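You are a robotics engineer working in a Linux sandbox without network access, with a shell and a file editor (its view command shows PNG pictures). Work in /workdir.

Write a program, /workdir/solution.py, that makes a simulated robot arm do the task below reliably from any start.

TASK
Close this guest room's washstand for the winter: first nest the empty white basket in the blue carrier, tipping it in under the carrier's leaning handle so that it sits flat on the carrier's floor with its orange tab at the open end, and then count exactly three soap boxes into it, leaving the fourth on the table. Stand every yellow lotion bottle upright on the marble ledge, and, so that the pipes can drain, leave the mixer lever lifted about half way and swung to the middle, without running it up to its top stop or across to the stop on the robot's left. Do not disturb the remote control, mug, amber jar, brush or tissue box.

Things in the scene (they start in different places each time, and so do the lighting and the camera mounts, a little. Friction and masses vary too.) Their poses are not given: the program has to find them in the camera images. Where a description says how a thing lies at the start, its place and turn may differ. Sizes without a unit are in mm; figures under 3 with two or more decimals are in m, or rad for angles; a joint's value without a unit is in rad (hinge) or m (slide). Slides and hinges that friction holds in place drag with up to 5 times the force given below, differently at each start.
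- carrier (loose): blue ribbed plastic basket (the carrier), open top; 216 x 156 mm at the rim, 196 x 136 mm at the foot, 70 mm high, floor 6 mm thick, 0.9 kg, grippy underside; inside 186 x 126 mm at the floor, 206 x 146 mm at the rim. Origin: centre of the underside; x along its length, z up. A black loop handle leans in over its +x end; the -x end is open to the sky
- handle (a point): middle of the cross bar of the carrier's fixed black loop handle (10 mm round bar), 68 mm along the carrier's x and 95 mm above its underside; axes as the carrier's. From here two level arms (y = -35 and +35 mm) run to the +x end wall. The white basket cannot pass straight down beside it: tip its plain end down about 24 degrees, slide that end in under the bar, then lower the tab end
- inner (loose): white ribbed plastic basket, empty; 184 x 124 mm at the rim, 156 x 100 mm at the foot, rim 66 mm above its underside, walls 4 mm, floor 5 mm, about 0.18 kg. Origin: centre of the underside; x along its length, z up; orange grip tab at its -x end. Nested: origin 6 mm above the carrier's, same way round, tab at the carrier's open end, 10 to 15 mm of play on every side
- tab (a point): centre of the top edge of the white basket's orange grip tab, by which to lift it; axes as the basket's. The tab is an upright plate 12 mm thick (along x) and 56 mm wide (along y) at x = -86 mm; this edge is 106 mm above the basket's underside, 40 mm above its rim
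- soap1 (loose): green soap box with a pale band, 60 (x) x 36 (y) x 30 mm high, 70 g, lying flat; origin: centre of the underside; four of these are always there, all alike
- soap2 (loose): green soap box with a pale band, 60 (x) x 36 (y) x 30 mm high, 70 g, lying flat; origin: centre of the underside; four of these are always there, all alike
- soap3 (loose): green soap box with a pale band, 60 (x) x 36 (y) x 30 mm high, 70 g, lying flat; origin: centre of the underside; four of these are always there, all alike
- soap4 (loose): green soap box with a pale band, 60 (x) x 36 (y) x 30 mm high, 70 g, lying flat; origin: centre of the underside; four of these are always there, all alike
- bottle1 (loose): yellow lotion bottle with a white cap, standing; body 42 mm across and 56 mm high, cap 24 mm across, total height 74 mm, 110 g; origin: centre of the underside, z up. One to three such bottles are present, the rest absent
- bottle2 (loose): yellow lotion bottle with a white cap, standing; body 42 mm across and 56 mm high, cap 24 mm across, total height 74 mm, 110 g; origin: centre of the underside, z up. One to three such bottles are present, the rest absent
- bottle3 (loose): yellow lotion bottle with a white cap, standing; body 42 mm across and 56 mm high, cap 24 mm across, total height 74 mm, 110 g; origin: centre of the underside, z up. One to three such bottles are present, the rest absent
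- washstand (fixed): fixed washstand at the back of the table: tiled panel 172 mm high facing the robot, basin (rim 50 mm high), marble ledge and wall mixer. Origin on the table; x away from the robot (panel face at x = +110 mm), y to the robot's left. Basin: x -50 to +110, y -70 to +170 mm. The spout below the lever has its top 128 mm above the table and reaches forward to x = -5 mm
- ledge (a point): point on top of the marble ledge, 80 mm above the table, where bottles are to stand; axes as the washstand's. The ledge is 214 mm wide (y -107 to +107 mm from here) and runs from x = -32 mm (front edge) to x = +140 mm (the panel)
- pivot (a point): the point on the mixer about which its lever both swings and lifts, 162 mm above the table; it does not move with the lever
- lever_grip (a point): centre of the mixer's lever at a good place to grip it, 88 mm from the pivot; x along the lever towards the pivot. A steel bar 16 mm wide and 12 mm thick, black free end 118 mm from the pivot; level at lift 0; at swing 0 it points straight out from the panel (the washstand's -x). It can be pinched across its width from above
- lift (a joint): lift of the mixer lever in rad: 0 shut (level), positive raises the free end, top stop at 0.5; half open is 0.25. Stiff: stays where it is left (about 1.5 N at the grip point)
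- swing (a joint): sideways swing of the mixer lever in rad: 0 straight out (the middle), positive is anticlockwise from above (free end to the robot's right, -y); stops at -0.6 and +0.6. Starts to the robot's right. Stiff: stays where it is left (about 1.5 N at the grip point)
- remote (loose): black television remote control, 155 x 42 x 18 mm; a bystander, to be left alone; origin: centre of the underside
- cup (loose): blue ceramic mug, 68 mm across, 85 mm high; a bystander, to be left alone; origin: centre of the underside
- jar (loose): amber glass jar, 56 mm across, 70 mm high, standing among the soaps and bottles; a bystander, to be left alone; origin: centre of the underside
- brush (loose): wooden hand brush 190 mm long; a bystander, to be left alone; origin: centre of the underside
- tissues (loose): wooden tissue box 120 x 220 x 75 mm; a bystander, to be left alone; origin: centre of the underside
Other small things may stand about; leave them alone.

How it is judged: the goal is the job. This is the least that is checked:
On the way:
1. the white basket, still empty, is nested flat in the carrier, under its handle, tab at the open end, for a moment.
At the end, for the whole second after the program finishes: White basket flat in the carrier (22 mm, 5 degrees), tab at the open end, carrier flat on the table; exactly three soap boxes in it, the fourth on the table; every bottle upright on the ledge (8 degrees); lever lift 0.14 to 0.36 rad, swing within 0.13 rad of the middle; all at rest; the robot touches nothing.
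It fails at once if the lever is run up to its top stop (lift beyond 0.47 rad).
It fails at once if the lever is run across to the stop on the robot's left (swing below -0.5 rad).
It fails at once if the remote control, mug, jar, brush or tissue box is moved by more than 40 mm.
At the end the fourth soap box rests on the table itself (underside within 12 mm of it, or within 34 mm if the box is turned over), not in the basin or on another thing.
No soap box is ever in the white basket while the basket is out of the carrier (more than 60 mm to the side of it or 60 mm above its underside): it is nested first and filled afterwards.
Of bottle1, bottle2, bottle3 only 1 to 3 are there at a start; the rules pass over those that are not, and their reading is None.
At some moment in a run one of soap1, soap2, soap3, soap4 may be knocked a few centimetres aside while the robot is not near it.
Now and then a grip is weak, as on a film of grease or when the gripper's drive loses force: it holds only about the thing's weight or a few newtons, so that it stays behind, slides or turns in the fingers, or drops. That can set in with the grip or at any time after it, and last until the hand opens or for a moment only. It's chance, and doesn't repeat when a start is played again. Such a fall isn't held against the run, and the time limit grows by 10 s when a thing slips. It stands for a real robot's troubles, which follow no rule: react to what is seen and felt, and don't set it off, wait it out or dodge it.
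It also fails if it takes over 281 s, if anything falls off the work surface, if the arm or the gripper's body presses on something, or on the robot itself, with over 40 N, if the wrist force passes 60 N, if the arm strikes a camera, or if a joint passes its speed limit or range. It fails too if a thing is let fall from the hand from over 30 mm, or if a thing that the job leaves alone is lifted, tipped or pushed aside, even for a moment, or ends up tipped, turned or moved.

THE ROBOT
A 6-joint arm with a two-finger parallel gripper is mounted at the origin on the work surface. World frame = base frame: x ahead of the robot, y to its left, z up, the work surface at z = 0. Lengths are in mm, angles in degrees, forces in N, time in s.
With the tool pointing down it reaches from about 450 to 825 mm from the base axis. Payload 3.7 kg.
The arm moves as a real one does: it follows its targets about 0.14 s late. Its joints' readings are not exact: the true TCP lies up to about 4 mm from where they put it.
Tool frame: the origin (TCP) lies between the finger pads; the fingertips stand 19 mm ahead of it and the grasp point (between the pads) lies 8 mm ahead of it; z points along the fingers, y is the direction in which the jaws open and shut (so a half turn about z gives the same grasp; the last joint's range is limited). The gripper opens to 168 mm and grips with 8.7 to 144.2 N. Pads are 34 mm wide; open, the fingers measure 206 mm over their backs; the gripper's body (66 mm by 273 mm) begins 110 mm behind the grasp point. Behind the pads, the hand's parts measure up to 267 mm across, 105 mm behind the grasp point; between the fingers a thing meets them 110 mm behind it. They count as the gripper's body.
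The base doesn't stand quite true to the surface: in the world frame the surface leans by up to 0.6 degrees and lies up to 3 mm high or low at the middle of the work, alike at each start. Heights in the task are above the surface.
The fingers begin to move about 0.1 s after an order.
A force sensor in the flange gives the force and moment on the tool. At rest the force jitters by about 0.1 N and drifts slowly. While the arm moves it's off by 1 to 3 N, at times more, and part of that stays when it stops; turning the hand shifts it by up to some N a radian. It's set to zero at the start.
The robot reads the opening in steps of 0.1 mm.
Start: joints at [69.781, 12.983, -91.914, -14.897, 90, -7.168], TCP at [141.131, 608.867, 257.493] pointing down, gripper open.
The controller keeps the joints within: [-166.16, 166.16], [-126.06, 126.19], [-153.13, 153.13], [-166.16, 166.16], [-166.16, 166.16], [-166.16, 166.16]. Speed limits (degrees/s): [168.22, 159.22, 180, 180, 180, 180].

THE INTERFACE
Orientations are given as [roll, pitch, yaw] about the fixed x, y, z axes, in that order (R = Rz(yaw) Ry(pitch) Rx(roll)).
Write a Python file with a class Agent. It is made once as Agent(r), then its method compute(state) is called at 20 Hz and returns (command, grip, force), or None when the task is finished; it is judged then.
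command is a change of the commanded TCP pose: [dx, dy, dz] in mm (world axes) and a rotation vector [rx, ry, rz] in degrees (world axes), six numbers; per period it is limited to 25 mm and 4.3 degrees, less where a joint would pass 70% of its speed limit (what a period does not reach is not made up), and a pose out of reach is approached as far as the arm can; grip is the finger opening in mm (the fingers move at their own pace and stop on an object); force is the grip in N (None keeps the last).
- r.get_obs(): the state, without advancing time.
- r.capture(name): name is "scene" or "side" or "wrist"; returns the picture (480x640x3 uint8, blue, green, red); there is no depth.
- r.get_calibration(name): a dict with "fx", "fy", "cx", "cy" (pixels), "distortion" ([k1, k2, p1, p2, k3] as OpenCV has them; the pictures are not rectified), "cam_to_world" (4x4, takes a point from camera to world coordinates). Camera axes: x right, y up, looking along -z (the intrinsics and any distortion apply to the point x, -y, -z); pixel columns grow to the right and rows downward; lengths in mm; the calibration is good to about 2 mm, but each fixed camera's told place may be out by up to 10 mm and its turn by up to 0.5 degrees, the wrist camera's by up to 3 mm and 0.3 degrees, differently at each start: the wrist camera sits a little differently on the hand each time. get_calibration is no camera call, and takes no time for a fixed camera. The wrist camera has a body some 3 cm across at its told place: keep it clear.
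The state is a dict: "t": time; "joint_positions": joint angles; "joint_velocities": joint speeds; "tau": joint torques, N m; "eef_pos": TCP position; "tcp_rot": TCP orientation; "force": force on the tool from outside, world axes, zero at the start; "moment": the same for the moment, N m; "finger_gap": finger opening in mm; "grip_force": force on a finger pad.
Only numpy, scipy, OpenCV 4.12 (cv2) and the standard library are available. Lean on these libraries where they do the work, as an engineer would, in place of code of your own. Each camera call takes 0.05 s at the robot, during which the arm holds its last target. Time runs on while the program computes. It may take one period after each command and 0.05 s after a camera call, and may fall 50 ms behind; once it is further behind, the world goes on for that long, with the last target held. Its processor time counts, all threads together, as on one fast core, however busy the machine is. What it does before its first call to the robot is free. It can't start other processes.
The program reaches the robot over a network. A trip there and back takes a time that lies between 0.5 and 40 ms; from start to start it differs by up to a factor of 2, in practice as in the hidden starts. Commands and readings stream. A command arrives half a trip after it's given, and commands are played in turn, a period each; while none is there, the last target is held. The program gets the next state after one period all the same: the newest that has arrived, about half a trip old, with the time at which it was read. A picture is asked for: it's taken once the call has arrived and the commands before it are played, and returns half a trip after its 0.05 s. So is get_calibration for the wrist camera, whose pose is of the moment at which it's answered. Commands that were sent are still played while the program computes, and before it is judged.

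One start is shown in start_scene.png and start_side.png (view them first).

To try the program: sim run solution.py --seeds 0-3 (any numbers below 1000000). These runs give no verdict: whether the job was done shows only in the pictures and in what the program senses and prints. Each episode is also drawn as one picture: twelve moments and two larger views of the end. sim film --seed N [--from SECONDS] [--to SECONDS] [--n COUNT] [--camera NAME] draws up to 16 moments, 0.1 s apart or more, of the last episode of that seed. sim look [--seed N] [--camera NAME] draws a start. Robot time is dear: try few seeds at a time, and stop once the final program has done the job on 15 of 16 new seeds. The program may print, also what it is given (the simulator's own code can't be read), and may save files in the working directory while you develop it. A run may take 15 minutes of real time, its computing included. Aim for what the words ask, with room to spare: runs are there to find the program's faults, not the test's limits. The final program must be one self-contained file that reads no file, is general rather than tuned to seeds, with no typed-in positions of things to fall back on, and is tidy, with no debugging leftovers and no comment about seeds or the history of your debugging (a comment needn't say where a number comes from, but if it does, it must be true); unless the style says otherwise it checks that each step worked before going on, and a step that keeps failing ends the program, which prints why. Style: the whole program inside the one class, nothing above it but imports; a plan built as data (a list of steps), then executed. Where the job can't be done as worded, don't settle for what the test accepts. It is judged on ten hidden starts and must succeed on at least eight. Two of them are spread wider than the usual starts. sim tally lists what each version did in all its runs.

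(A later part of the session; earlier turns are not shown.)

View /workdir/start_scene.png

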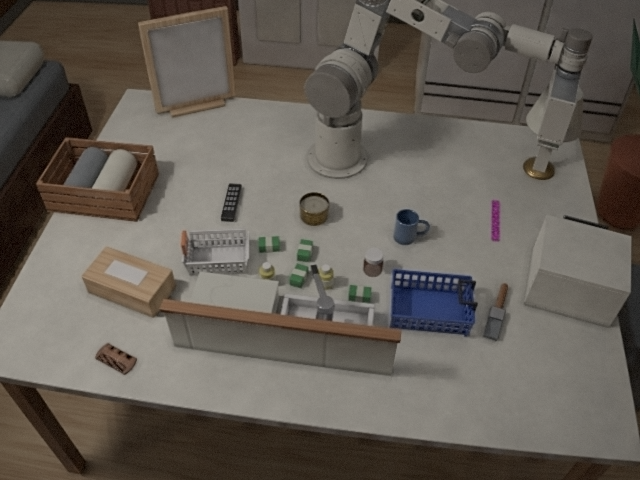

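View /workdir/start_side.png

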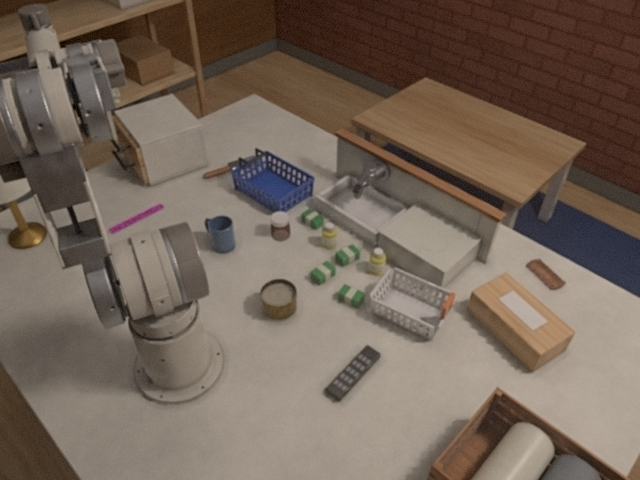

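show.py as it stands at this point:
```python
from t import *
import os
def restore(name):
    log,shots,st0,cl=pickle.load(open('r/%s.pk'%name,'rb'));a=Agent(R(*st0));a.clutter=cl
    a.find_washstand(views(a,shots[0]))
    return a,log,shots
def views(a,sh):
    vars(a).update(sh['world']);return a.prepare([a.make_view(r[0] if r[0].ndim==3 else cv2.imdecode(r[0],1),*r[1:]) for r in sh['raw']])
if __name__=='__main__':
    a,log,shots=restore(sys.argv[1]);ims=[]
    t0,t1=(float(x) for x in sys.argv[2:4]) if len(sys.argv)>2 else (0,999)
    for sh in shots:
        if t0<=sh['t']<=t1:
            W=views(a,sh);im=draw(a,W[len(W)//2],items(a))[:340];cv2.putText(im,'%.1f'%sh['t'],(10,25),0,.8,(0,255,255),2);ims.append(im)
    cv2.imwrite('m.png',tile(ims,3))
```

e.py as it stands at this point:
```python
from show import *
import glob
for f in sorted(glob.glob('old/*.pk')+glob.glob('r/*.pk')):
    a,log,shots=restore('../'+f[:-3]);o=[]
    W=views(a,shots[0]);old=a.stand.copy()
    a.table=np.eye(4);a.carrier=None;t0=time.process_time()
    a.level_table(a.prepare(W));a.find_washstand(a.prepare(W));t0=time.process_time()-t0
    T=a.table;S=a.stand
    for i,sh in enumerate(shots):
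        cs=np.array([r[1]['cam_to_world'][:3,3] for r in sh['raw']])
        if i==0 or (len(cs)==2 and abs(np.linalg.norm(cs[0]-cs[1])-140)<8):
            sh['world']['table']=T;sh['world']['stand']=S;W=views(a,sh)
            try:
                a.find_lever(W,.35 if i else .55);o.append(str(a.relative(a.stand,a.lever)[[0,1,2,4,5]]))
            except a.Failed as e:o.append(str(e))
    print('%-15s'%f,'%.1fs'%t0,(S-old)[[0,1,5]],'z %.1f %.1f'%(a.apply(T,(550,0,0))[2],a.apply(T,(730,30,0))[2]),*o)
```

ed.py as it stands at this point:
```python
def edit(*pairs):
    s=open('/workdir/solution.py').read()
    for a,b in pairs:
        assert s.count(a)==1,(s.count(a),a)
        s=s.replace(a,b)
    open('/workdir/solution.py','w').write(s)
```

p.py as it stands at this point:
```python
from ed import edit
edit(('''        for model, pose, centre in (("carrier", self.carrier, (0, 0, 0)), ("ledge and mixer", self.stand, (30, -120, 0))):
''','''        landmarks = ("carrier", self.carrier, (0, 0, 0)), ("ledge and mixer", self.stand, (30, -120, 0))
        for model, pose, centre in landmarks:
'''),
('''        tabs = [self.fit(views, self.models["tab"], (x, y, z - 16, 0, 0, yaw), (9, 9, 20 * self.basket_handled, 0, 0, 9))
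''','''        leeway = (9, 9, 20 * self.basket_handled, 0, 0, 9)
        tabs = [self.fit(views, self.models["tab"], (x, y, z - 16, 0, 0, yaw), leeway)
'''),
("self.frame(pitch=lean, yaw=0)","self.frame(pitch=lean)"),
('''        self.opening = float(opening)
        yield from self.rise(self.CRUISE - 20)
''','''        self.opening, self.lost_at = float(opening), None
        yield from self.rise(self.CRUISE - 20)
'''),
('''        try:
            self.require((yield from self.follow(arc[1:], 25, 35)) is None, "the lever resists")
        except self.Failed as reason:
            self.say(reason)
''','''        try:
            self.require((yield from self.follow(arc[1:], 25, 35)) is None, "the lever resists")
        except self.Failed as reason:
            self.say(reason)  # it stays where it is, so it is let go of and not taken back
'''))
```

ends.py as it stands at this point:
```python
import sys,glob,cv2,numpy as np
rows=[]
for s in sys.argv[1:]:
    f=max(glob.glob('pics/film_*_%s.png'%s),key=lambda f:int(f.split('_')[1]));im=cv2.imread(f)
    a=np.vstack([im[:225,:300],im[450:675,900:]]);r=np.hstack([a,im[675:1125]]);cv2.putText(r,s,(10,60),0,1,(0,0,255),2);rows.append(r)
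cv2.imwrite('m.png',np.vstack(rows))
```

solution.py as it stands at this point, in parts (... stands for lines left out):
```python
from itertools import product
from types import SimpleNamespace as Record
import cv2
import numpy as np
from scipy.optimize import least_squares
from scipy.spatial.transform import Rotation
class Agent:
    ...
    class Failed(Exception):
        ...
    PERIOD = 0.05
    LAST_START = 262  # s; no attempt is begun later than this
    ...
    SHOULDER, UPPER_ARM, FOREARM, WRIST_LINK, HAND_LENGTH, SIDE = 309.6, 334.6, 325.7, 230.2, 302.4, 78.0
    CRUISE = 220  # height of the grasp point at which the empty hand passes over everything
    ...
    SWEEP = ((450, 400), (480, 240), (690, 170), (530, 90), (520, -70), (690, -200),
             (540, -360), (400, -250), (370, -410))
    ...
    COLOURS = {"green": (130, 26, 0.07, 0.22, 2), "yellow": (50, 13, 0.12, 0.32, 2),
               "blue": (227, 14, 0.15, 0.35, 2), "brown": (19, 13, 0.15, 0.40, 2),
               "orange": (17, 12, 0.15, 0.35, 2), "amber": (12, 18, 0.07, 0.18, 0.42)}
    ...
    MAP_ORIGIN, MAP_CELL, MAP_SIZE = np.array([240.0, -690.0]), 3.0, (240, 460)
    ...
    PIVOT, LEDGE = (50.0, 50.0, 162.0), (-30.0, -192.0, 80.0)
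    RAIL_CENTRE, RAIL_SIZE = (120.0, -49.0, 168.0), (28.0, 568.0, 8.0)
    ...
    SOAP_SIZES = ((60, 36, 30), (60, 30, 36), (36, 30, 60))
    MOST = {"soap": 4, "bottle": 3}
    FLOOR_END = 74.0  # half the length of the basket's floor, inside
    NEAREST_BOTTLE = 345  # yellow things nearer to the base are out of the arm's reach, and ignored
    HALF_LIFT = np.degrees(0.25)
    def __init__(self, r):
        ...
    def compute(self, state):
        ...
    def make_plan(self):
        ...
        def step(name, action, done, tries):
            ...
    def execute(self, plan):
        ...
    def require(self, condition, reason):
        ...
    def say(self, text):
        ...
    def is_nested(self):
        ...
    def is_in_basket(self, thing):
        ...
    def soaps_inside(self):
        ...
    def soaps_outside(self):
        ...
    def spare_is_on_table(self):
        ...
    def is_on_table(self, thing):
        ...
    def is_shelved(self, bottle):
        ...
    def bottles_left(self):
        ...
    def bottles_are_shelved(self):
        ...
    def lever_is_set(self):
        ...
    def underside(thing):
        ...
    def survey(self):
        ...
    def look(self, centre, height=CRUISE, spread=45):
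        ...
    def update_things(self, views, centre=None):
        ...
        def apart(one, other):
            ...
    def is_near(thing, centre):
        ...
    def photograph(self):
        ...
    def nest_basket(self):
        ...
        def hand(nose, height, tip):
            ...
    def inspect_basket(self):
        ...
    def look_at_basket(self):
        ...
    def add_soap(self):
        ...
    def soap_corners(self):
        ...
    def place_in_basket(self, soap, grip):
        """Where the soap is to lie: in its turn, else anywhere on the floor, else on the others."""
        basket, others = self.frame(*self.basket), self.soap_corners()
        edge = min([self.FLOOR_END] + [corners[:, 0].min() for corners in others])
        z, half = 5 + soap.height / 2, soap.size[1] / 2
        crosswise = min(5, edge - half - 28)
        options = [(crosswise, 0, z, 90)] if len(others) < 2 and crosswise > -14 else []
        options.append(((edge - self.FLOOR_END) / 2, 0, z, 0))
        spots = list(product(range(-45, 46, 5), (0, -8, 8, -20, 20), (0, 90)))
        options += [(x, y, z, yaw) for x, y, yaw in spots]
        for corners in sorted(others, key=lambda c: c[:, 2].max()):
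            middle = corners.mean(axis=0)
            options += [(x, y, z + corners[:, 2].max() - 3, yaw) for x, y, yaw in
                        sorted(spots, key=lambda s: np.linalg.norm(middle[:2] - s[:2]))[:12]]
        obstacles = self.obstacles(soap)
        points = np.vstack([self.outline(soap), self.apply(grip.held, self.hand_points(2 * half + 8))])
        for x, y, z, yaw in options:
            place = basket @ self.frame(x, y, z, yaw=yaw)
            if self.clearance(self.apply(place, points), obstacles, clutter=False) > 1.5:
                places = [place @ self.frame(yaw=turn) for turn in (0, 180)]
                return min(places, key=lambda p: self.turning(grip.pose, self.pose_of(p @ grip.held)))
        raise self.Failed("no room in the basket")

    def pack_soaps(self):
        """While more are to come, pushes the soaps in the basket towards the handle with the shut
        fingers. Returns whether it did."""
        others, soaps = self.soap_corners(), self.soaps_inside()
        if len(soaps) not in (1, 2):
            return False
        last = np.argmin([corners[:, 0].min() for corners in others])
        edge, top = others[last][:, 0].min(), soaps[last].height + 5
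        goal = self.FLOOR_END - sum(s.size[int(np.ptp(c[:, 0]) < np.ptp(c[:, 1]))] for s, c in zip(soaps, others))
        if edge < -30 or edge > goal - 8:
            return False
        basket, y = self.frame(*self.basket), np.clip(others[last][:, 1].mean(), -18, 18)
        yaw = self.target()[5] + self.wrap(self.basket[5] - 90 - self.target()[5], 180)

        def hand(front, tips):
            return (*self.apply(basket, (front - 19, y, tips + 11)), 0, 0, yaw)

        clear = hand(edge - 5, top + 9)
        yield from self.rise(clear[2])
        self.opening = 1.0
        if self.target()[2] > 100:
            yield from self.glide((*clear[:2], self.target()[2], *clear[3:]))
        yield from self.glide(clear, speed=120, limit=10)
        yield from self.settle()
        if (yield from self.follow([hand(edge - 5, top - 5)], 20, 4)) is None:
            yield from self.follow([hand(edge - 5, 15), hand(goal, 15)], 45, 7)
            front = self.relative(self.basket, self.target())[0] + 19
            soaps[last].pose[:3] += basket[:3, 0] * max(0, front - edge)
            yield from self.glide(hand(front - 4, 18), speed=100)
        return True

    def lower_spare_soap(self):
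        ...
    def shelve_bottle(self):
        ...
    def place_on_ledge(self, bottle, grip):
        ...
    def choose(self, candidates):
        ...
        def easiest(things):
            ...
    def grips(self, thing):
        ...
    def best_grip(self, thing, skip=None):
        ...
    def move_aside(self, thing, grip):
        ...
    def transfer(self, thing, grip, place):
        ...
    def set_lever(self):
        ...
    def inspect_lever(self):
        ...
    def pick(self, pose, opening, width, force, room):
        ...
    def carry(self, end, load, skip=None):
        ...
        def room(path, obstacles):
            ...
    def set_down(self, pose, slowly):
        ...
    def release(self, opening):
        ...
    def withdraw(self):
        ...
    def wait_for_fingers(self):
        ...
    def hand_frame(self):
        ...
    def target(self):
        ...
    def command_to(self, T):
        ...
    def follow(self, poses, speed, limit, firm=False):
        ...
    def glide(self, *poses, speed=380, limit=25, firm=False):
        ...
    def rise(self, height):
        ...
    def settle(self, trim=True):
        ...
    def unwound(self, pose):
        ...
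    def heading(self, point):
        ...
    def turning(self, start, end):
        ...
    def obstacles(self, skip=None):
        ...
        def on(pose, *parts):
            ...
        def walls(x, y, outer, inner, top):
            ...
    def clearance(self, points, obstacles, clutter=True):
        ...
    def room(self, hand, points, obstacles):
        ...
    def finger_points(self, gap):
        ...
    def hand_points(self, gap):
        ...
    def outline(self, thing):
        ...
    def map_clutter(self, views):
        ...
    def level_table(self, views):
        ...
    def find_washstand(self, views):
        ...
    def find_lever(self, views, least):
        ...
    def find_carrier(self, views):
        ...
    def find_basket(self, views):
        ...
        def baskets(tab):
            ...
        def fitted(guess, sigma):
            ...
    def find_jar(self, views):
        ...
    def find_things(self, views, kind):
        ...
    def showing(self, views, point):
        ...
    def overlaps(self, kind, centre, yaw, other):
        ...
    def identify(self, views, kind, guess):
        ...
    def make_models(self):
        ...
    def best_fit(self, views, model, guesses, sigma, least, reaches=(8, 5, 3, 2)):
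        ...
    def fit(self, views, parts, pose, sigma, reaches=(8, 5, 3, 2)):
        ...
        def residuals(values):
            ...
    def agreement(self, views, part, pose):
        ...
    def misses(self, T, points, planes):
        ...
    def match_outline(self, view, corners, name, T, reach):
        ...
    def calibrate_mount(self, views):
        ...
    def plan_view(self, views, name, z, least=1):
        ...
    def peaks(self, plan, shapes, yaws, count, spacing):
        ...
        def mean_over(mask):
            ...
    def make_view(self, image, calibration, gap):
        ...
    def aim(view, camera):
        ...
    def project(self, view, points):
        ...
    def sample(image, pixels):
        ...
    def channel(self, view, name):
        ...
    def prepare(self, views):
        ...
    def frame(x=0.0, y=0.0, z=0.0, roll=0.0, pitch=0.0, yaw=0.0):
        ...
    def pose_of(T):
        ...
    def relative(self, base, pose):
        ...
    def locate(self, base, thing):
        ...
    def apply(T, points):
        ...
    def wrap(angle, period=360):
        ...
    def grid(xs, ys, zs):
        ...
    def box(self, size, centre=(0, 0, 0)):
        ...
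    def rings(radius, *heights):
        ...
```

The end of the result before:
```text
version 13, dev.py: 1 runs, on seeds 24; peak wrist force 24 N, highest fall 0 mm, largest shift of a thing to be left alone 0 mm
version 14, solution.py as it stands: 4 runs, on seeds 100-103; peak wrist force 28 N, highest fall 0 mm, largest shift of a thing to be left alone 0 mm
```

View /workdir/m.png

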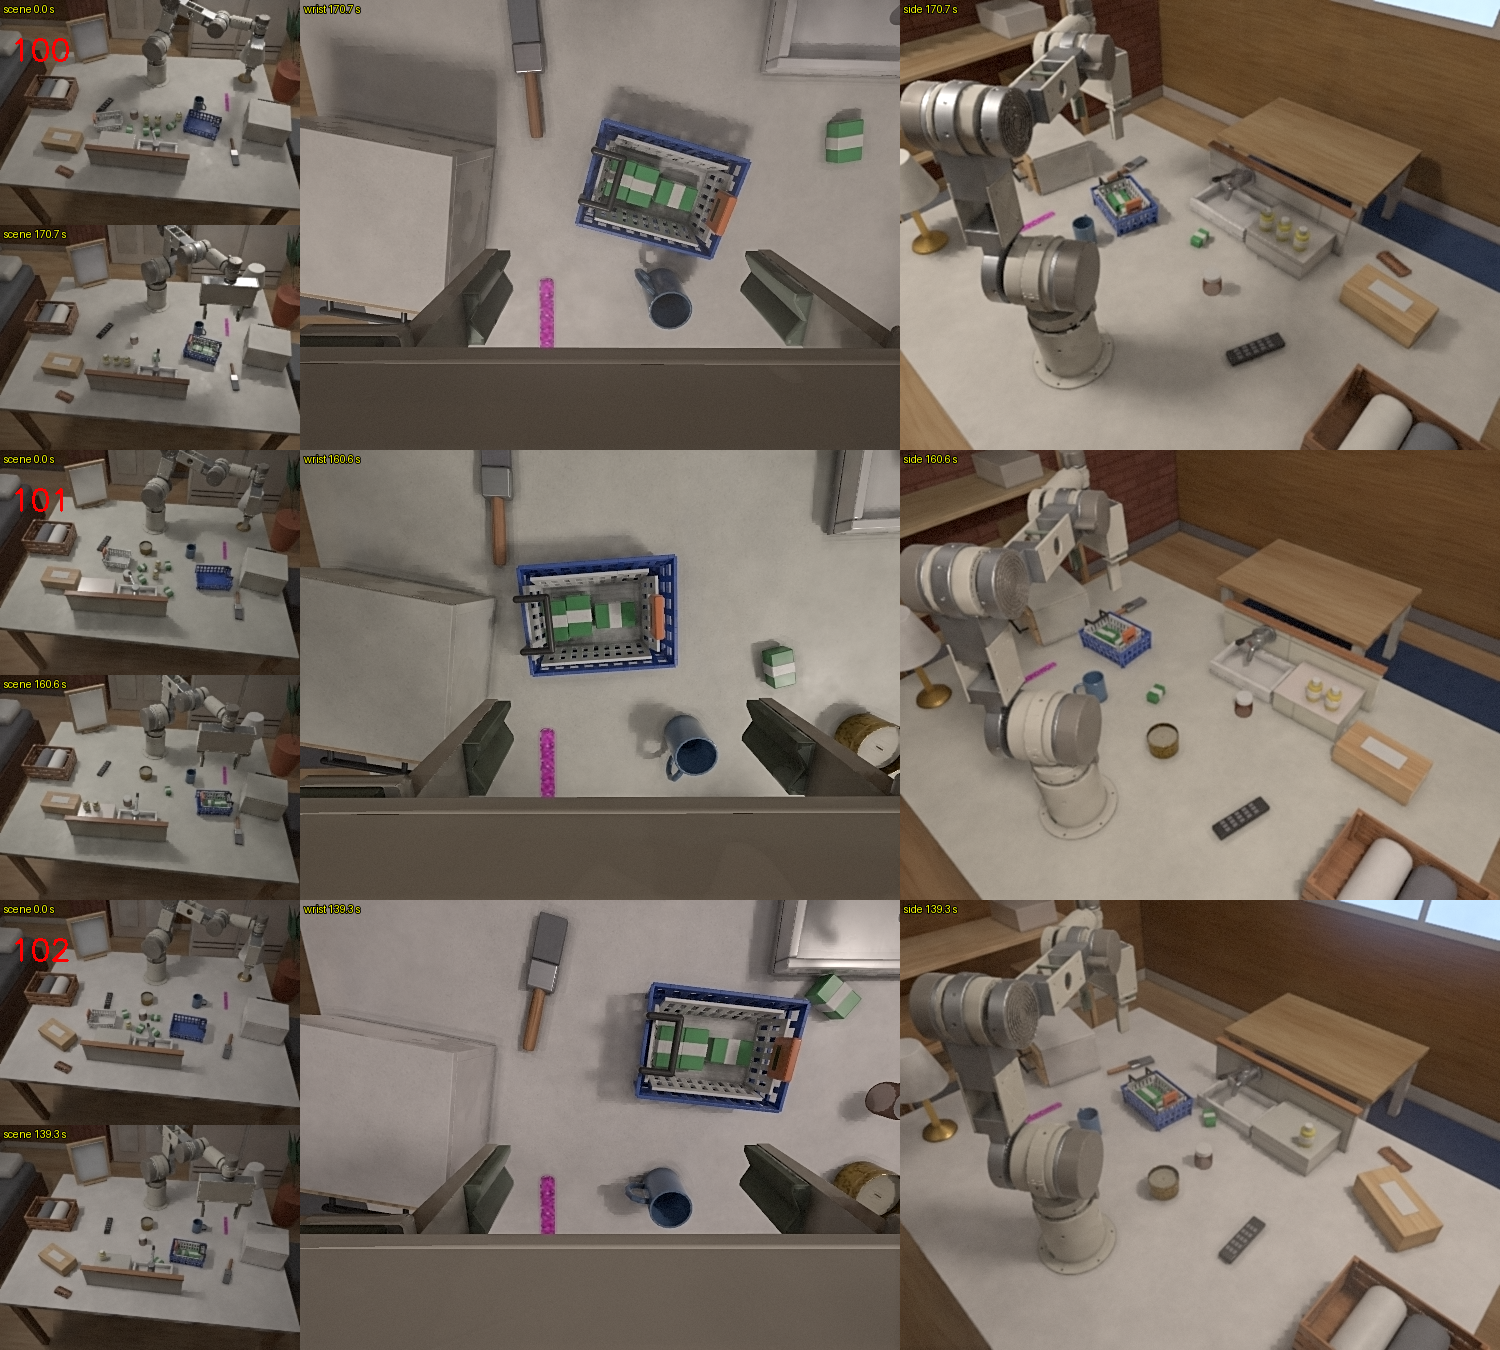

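```bash
cd /workdir && cat > e.py <<'E'
from show import *
import glob
for f in sorted(glob.glob('old/*.pk')+glob.glob('r/*.pk')):
    a,log,shots=restore('../'+f[:-3])
    B=a.grid((-33,33),(-137,137),(110,));m=[]
    for r in log[::2]:
        P=a.apply(a.frame(*r[9:15]),B);P=P[P[:,2]<200]
        if len(P): m+=[P[P[:,1].argmax()],P[P[:,1].argmin()]]
    m=np.array(m) if m else np.zeros((1,3))
    print(f,'carrier',a.carrier[[0,1,5]],'basket',a.basket[[0,1,5]],'body',m[m[:,1].argmax()],m[m[:,1].argmin()])
a,log,shots=restore('683_27');W=views(a,shots[0])
ims=[]
for v in W[:2]+W[-3:]:
    im=draw(a,v,[]);ims.append(im)
cv2.imwrite('m.png',tile(ims,2));pickle.dump([v.P for v in W[:2]+W[-3:]],open('P.pk','wb'))
E
python3 e.py
```

View /workdir/m.png

```text
old/655_77.pk carrier [507.5 315.6  76.5] basket [ 452.  -375.1   77. ] body [506.8 478.5 140.9] [ 415.4 -595.6  189.8]
old/663_92.pk carrier [437.9 424.9  77. ] basket [ 558.3 -371.1   81. ] body [440.6 587.4 140.6] [ 555.6 -596.8  199.8]
old/665_-49.pk carrier [446.6 412.7  85.9] basket [ 526.3 -312.   100.5] body [422.8 574.8 140.9] [ 532.3 -538.8  190.8]
old/665_-50.pk carrier [447.1 412.2  85.8] basket [ 526.1 -312.7  100.3] body [424.  574.  140.9] [ 532.  -539.2  190.8]
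old/668_10.pk carrier [470.7 317.9  95.8] basket [ 483.7 -275.6  102.4] body [487.4 485.1 141. ] [ 497.8 -500.8  190.9]
old/669_-2.pk carrier [529.5 315.4  84.5] basket [ 441.6 -363.5   80.8] body [501.8 370.5 197.3] [ 436.3 -587.6  190.9]
old/669_-3.pk carrier [529.8 314.7  84.5] basket [ 441.2 -363.6   80.7] body [510.2 476.6 141. ] [ 436.  -587.7  190.9]
old/669_-9.pk carrier [518.9 295.3  83.1] basket [ 460.6 -432.2   74.7] body [504.1 456.7 140.5] [ 434.3 -653.2  181.4]
old/669_11.pk carrier [470.6 318.   95.8] basket [ 485.1 -275.   102. ] body [487.1 480.1 141.7] [ 497.  -500.8  190.7]
old/672_-4.pk carrier [492.8 324.5  91.3] basket [ 929.5 -433.3  -19.3] body [0. 0. 0.] [0. 0. 0.]
old/673_-3.pk carrier [492.8 324.9  91.3] basket [ 360.2 -377.7  107.3] body [519.8 485.3 141.2] [ 392.6 -599.7  190.8]
old/679_-34.pk carrier [467.2 346.5  97.7] basket [ 455.2 -397.    79. ] body [478.6 509.6 141.2] [ 444.5 -622.   190.9]
old/682_26.pk carrier [550.  362.   90.7] basket [ 469.8 -383.    76.3] body [580.7 522.  140.9] [ 448.3 -607.   191. ]
old/684_27.pk carrier [550.5 362.3  90.7] basket [ 470.3 -383.1   76.3] body [581.4 521.9 141. ] [ 448.8 -607.   196.9]
r/654_71.pk carrier [469.2 333.7  93.7] basket [ 475.  -325.1   77.1] body [484.6 492.6 140.7] [ 455.1 -553.   190.9]
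r/668_10.pk carrier [470.7 317.9  95.8] basket [ 483.7 -275.6  102.3] body [485.8 479.5 141.1] [ 497.9 -500.8  190.9]
r/683_27.pk carrier [550.3 362.   90.6] basket [ 470.2 -383.2   76.3] body [580.9 522.1 140.8] [ 448.6 -607.3  191. ]
r/693_-28.pk carrier [513.2 306.6  89.6] basket [ 452.3 -426.8   79. ] body [467.3 463.8 140.8] [ 441.2 -656.1  199.8]
```

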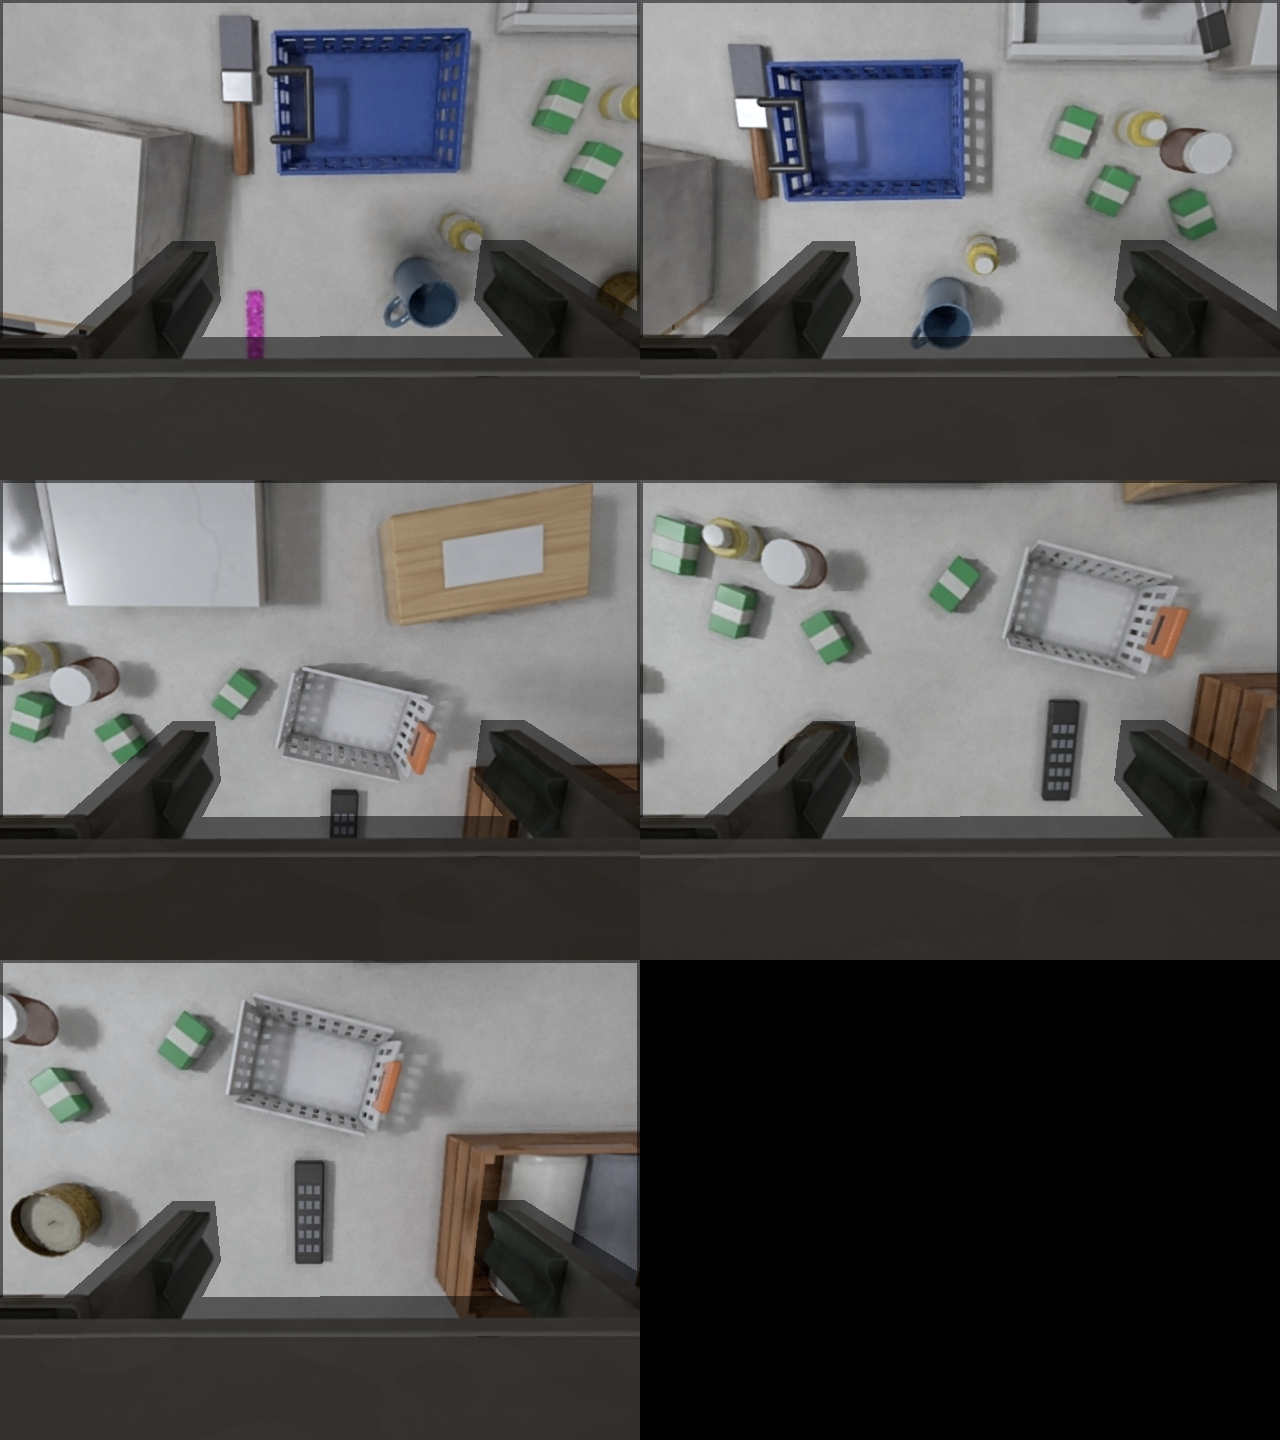

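```bash
cd /workdir && python3 - <<'E'
import pickle,numpy as np,cv2
P=pickle.load(open('P.pk','rb'))
def ray(P,u,v,z):
    H=P[:,[0,1,3]].copy();H[:,2]+=P[:,2]*z;q=np.linalg.solve(H,[u,v,1]);return (q[:2]/q[2]).round(0)
print('base',ray(P[0],192,134,0),ray(P[0],183,240,0),ray(P[1],716-640,158,0),ray(P[1],712-640,298,0))
for z in (80,100,120,140,160): print(z,ray(P[0],142,138,z),ray(P[0],134,290,z),'crate',ray(P[4],478,1135-960,z),ray(P[3],1250-640,677-480,z))
E
```

```text
base [516. 586.] [370. 612.] [516. 585.] [310. 627.]
80 [515. 618.] [330. 651.] crate [ 394. -576.] [ 397. -574.]
100 [516. 609.] [339. 641.] crate [ 397. -568.] [ 401. -558.]
120 [517. 600.] [348. 630.] crate [ 400. -560.] [ 405. -543.]
140 [518. 591.] [358. 620.] crate [ 403. -552.] [ 409. -528.]
160 [519. 583.] [367. 610.] crate [ 406. -543.] [ 414. -513.]
```

```bash
cd /workdir && cp solution.py v14.py && cat > p.py <<'E'
from ed import edit
edit(("crosswise = min(5, edge - half - 28)","crosswise = min(-8, edge - half - 28)"),
('''        fingers. Returns whether it did."""''','''        fingers, leaning back to keep the gripper's body over the carrier. Returns whether it did."""'''),
('''        yaw = self.target()[5] + self.wrap(self.basket[5] - 90 - self.target()[5], 180)

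        def hand(front, tips):
            return (*self.apply(basket, (front - 19, y, tips + 11)), 0, 0, yaw)
''','''        yaw = 90 * np.sign(self.relative(self.basket, self.target())[5])

        def hand(front, tips, lean=0):
            return self.pose_of(basket @ self.frame(front, y, tips, pitch=-lean) @ self.frame(-19, 0, 11, yaw=yaw))
'''),
("hand(goal, 15)], 45, 7)","hand(goal, 17, 7)], 45, 7)"),
("hand(front - 4, 18), speed=100)","hand(front - 4, 20, 7), speed=100)"))
E
python3 p.py; awk 'length>120' solution.py; sed -n '/def pack_soaps/,/return True/p' solution.py; sim run solution.py --seeds 104-107; python3 ends.py 104 105 106 107
```

View /workdir/m.png

```text
    def pack_soaps(self):
        """While more are to come, pushes the soaps in the basket towards the handle with the shut
        fingers, leaning back to keep the gripper's body over the carrier. Returns whether it did."""
        others, soaps = self.soap_corners(), self.soaps_inside()
        if len(soaps) not in (1, 2):
            return False
        last = np.argmin([corners[:, 0].min() for corners in others])
        edge, top = others[last][:, 0].min(), soaps[last].height + 5
        goal = self.FLOOR_END - sum(s.size[int(np.ptp(c[:, 0]) < np.ptp(c[:, 1]))] for s, c in zip(soaps, others))
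        if edge < -30 or edge > goal - 8:
            return False
        basket, y = self.frame(*self.basket), np.clip(others[last][:, 1].mean(), -18, 18)
        yaw = 90 * np.sign(self.relative(self.basket, self.target())[5])

        def hand(front, tips, lean=0):
            return self.pose_of(basket @ self.frame(front, y, tips, pitch=-lean) @ self.frame(-19, 0, 11, yaw=yaw))

        clear = hand(edge - 5, top + 9)
        yield from self.rise(clear[2])
        self.opening = 1.0
        if self.target()[2] > 100:
            yield from self.glide((*clear[:2], self.target()[2], *clear[3:]))
        yield from self.glide(clear, speed=120, limit=10)
        yield from self.settle()
        if (yield from self.follow([hand(edge - 5, top - 5)], 20, 4)) is None:
            yield from self.follow([hand(edge - 5, 15), hand(goal, 17, 7)], 45, 7)
            front = self.relative(self.basket, self.target())[0] + 19
            soaps[last].pose[:3] += basket[:3, 0] * max(0, front - edge)
            yield from self.glide(hand(front - 4, 20, 7), speed=100)
        return True
seed 104: ran (183.92 s, 9.54 s of it while the program computed)
  peaks (forces smoothed over 0.04 s; joint_speed as a share of its limit): {'wrist_N': 28.05, 'joint_speed': 0.46}
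  printed:
      13.2 s  survey the table: done
      22.8 s  nest the basket: the grip gave way
      45.3 s  nest the basket: done
      67.5 s  count soap 1 into the basket: done
      89.8 s  count soap 2 into the basket: done
     109.8 s  count soap 3 into the basket: done
     125.9 s  stand the bottles on the ledge: more to do
     141.0 s  stand the bottles on the ledge: more to do
     156.7 s  stand the bottles on the ledge: done
     168.2 s  set the lever: done
     181.4 s  look the work over: done
     181.4 s  the job is done
seed 105: ran (157.32 s, 8.32 s of it while the program computed)
  peaks (forces smoothed over 0.04 s; joint_speed as a share of its limit): {'wrist_N': 24.06, 'joint_speed': 0.51}
  printed:
      13.3 s  survey the table: done
      35.3 s  nest the basket: done
      58.2 s  count soap 1 into the basket: done
      80.9 s  count soap 2 into the basket: done
     100.1 s  count soap 3 into the basket: done
     115.9 s  stand the bottles on the ledge: more to do
     130.9 s  stand the bottles on the ledge: done
     141.9 s  set the lever: done
     154.8 s  look the work over: done
     154.8 s  the job is done
seed 106: ran (156.54 s, 7.58 s of it while the program computed)
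  peaks (forces smoothed over 0.04 s; joint_speed as a share of its limit): {'wrist_N': 23.42, 'joint_speed': 0.45}
  printed:
      13.0 s  survey the table: done
      34.9 s  nest the basket: done
      57.4 s  count soap 1 into the basket: done
      79.3 s  count soap 2 into the basket: done
      98.9 s  count soap 3 into the basket: done
     114.5 s  stand the bottles on the ledge: more to do
     129.8 s  stand the bottles on the ledge: done
     141.3 s  set the lever: done
     154.0 s  look the work over: done
     154.0 s  the job is done
seed 107: ran (149.56 s, 7.73 s of it while the program computed)
  peaks (forces smoothed over 0.04 s; joint_speed as a share of its limit): {'wrist_N': 24.1, 'joint_speed': 0.54}
  printed:
      13.1 s  survey the table: done
      35.1 s  nest the basket: done
      42.5 s  count soap 1 into the basket: the grip gave way
      67.0 s  count soap 1 into the basket: done
      89.4 s  count soap 2 into the basket: done
     107.9 s  count soap 3 into the basket: done
     123.2 s  stand the bottles on the ledge: done
     134.1 s  set the lever: done
     147.1 s  look the work over: done
     147.1 s  the job is done
seed 104 drawn, picture: /workdir/pics/film_44_104.png
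seed 105 drawn, picture: /workdir/pics/film_44_105.png
seed 106 drawn, picture: /workdir/pics/film_44_106.png
seed 107 drawn, picture: /workdir/pics/film_44_107.png
4 run
```

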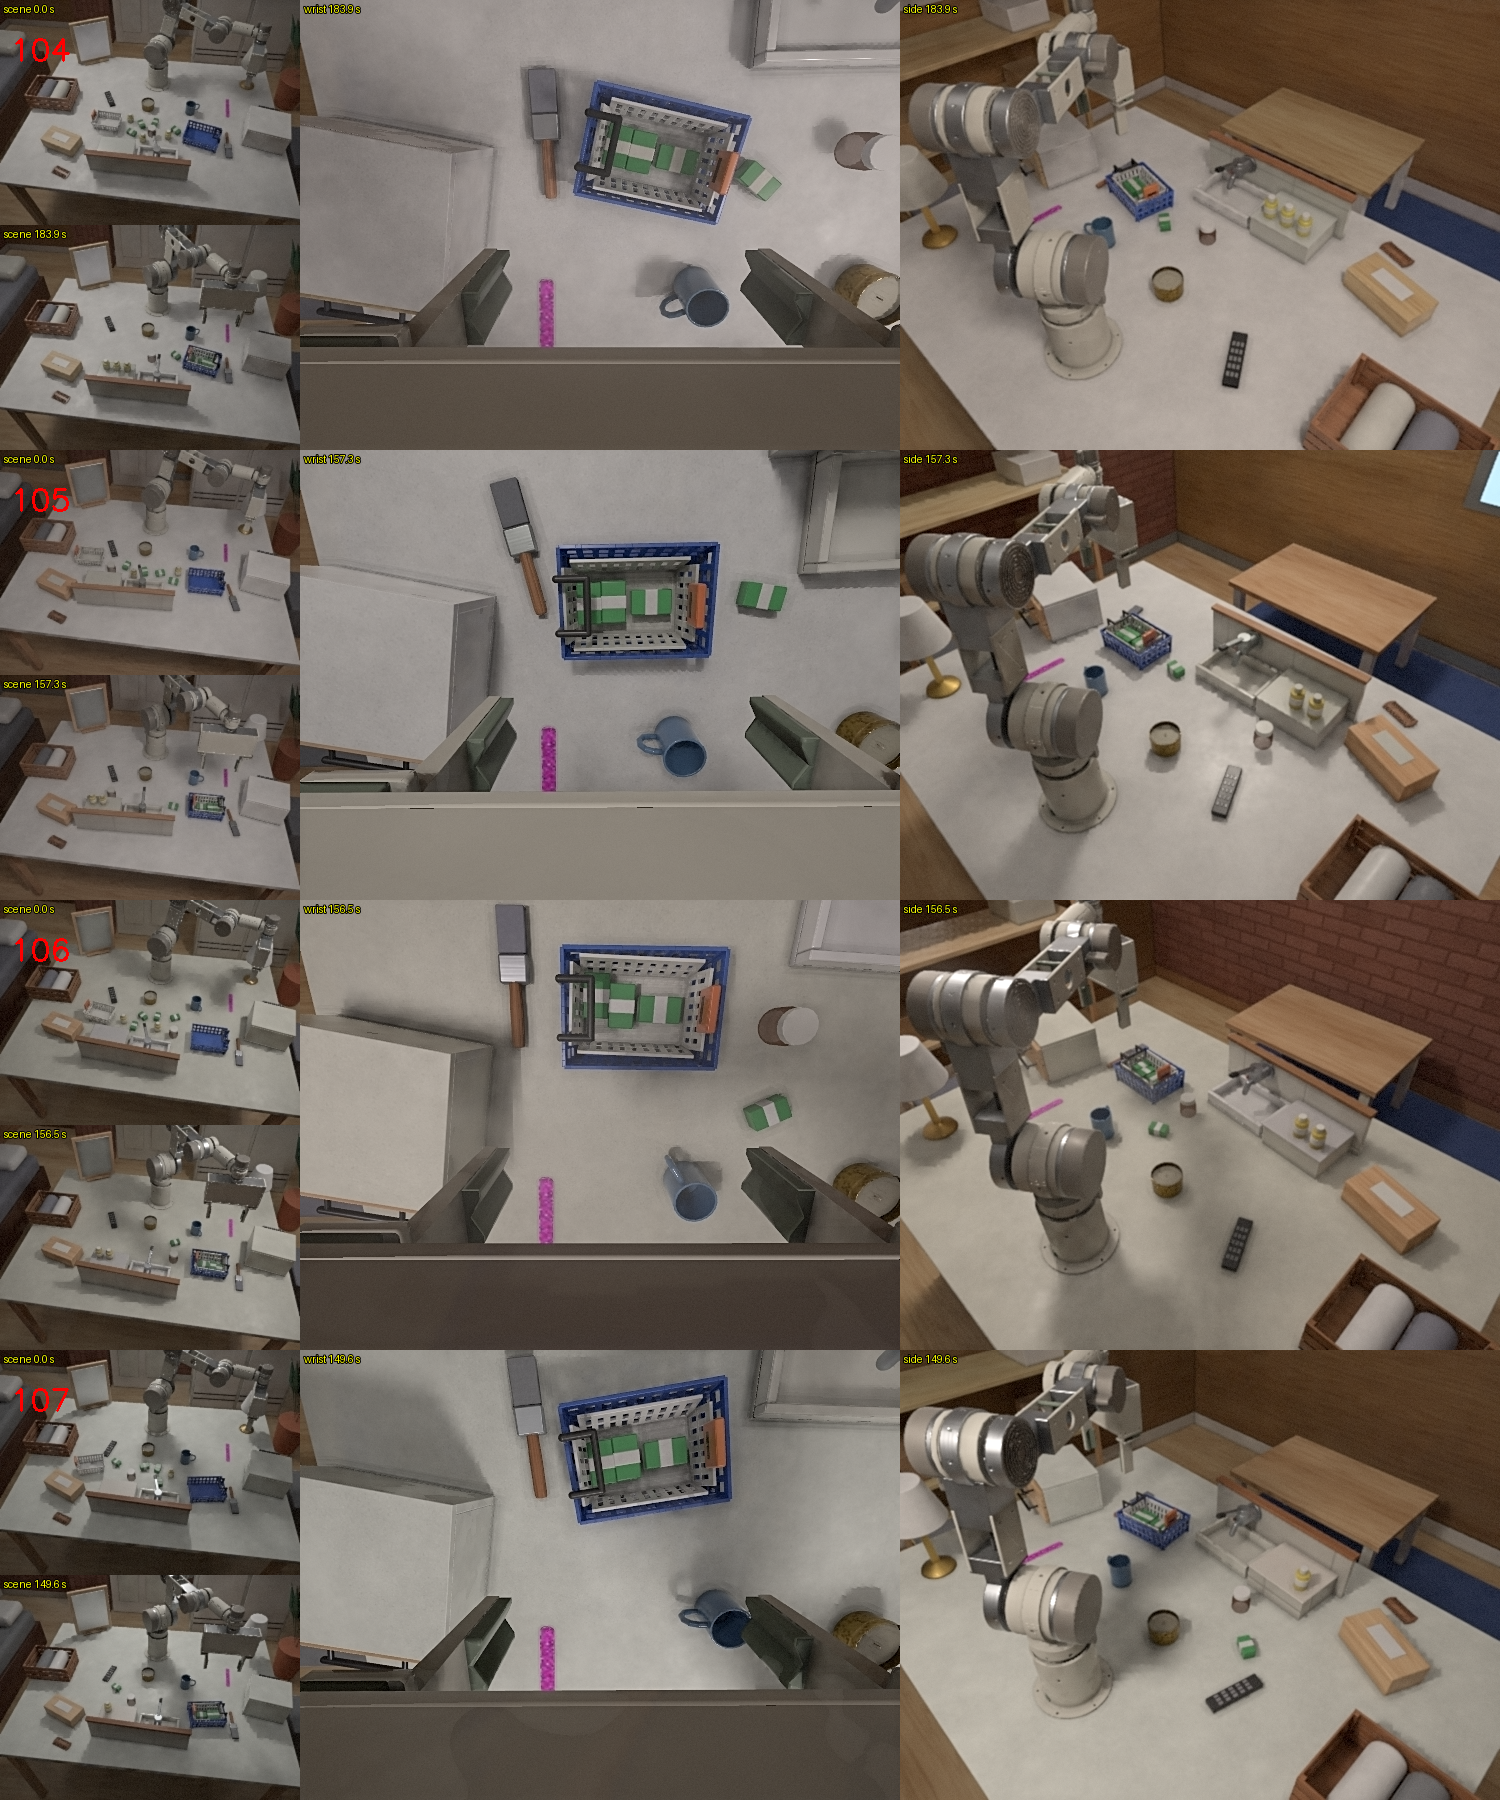

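```bash
cd /workdir && sim run solution.py --seeds 108-111; python3 ends.py 108 109 110 111; sim tally | tail -1
```

View /workdir/m.png

```text
seed 108: ran (157.85 s, 7.6 s of it while the program computed)
  peaks (forces smoothed over 0.04 s; joint_speed as a share of its limit): {'wrist_N': 24.58, 'joint_speed': 0.55}
  printed:
      13.2 s  survey the table: done
      35.1 s  nest the basket: done
      58.3 s  count soap 1 into the basket: done
      81.0 s  count soap 2 into the basket: done
      99.8 s  count soap 3 into the basket: done
     115.8 s  stand the bottles on the ledge: more to do
     131.1 s  stand the bottles on the ledge: done
     142.5 s  set the lever: done
     155.4 s  look the work over: done
     155.4 s  the job is done
seed 109: ran (169.47 s, 8.28 s of it while the program computed)
  peaks (forces smoothed over 0.04 s; joint_speed as a share of its limit): {'wrist_N': 24.58, 'joint_speed': 0.45}
  printed:
      13.0 s  survey the table: done
      34.3 s  nest the basket: done
      55.9 s  count soap 1 into the basket: done
      79.0 s  count soap 2 into the basket: done
      97.0 s  count soap 3 into the basket: done
     112.4 s  stand the bottles on the ledge: more to do
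     127.7 s  stand the bottles on the ledge: more to do
     142.8 s  stand the bottles on the ledge: done
     154.0 s  set the lever: done
     167.1 s  look the work over: done
     167.1 s  the job is done
seed 110: ran (158.07 s, 7.82 s of it while the program computed)
  peaks (forces smoothed over 0.04 s; joint_speed as a share of its limit): {'wrist_N': 29.34, 'joint_speed': 0.47}
  printed:
      13.3 s  survey the table: done
      34.9 s  nest the basket: done
      56.0 s  count soap 1 into the basket: done
      80.2 s  count soap 2 into the basket: done
     100.8 s  count soap 3 into the basket: done
     115.9 s  stand the bottles on the ledge: more to do
     130.8 s  stand the bottles on the ledge: done
     142.4 s  set the lever: done
     155.5 s  look the work over: done
     155.5 s  the job is done
seed 111: ran (178.17 s, 8.0 s of it while the program computed)
  peaks (forces smoothed over 0.04 s; joint_speed as a share of its limit): {'wrist_N': 30.83, 'joint_speed': 0.45}
  printed:
      13.0 s  survey the table: done
      34.6 s  nest the basket: done
      55.3 s  count soap 1 into the basket: done
      78.9 s  count soap 2 into the basket: more to do
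     100.5 s  count soap 2 into the basket: done
     120.9 s  count soap 3 into the basket: done
     136.1 s  stand the bottles on the ledge: more to do
     151.6 s  stand the bottles on the ledge: done
     163.0 s  set the lever: done
     175.7 s  look the work over: done
     175.7 s  the job is done
seed 108 drawn, picture: /workdir/pics/film_48_108.png
seed 109 drawn, picture: /workdir/pics/film_48_109.png
seed 110 drawn, picture: /workdir/pics/film_48_110.png
seed 111 drawn, picture: /workdir/pics/film_48_111.png
4 run
version 15, solution.py as it stands: 8 runs, on seeds 104-111; peak wrist force 31 N, highest fall 0 mm, largest shift of a thing to be left alone 3 mm
```

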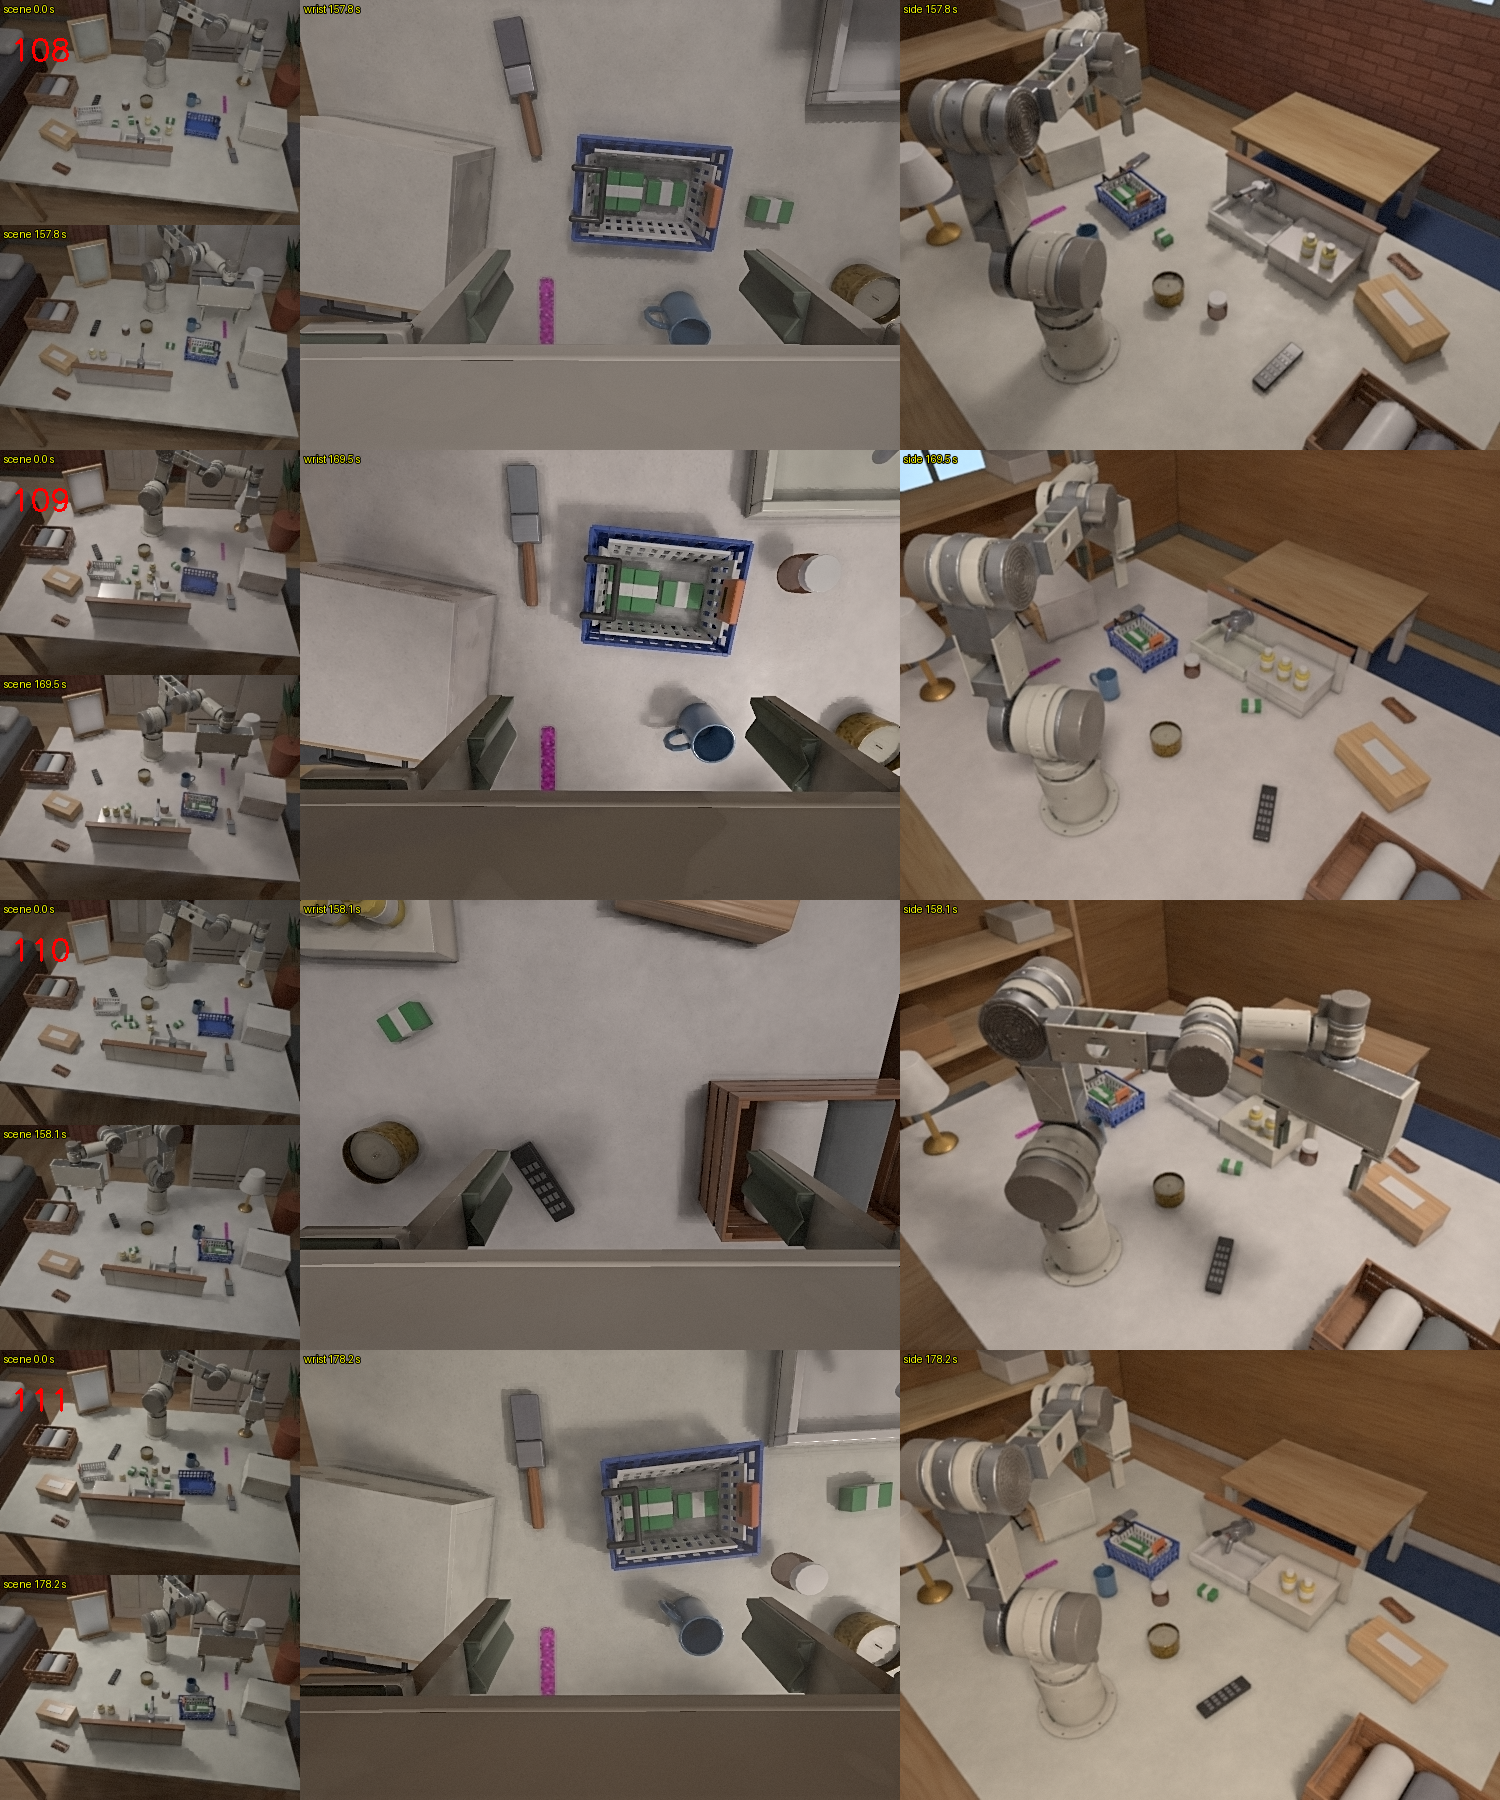

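```bash
cd /workdir && sim film --seed 111 --from 0 --to 178 --n 2 --camera side; sim film --help; python3 -c "
import cv2,glob,os
f=max(glob.glob('pics/*'),key=os.path.getmtime);print(f,cv2.imread(f).shape)"
```

```text
picture: /workdir/pics/part_1_111.png
usage: sim film [-h] [--seed SEED] [--from START] [--to STOP] [--n N]
                [--camera CAMERA]

options:
  -h, --help       show this help message and exit
  --seed SEED
  --from START
  --to STOP
  --n N
  --camera CAMERA
pics/part_1_111.png (450, 1200, 3)
```

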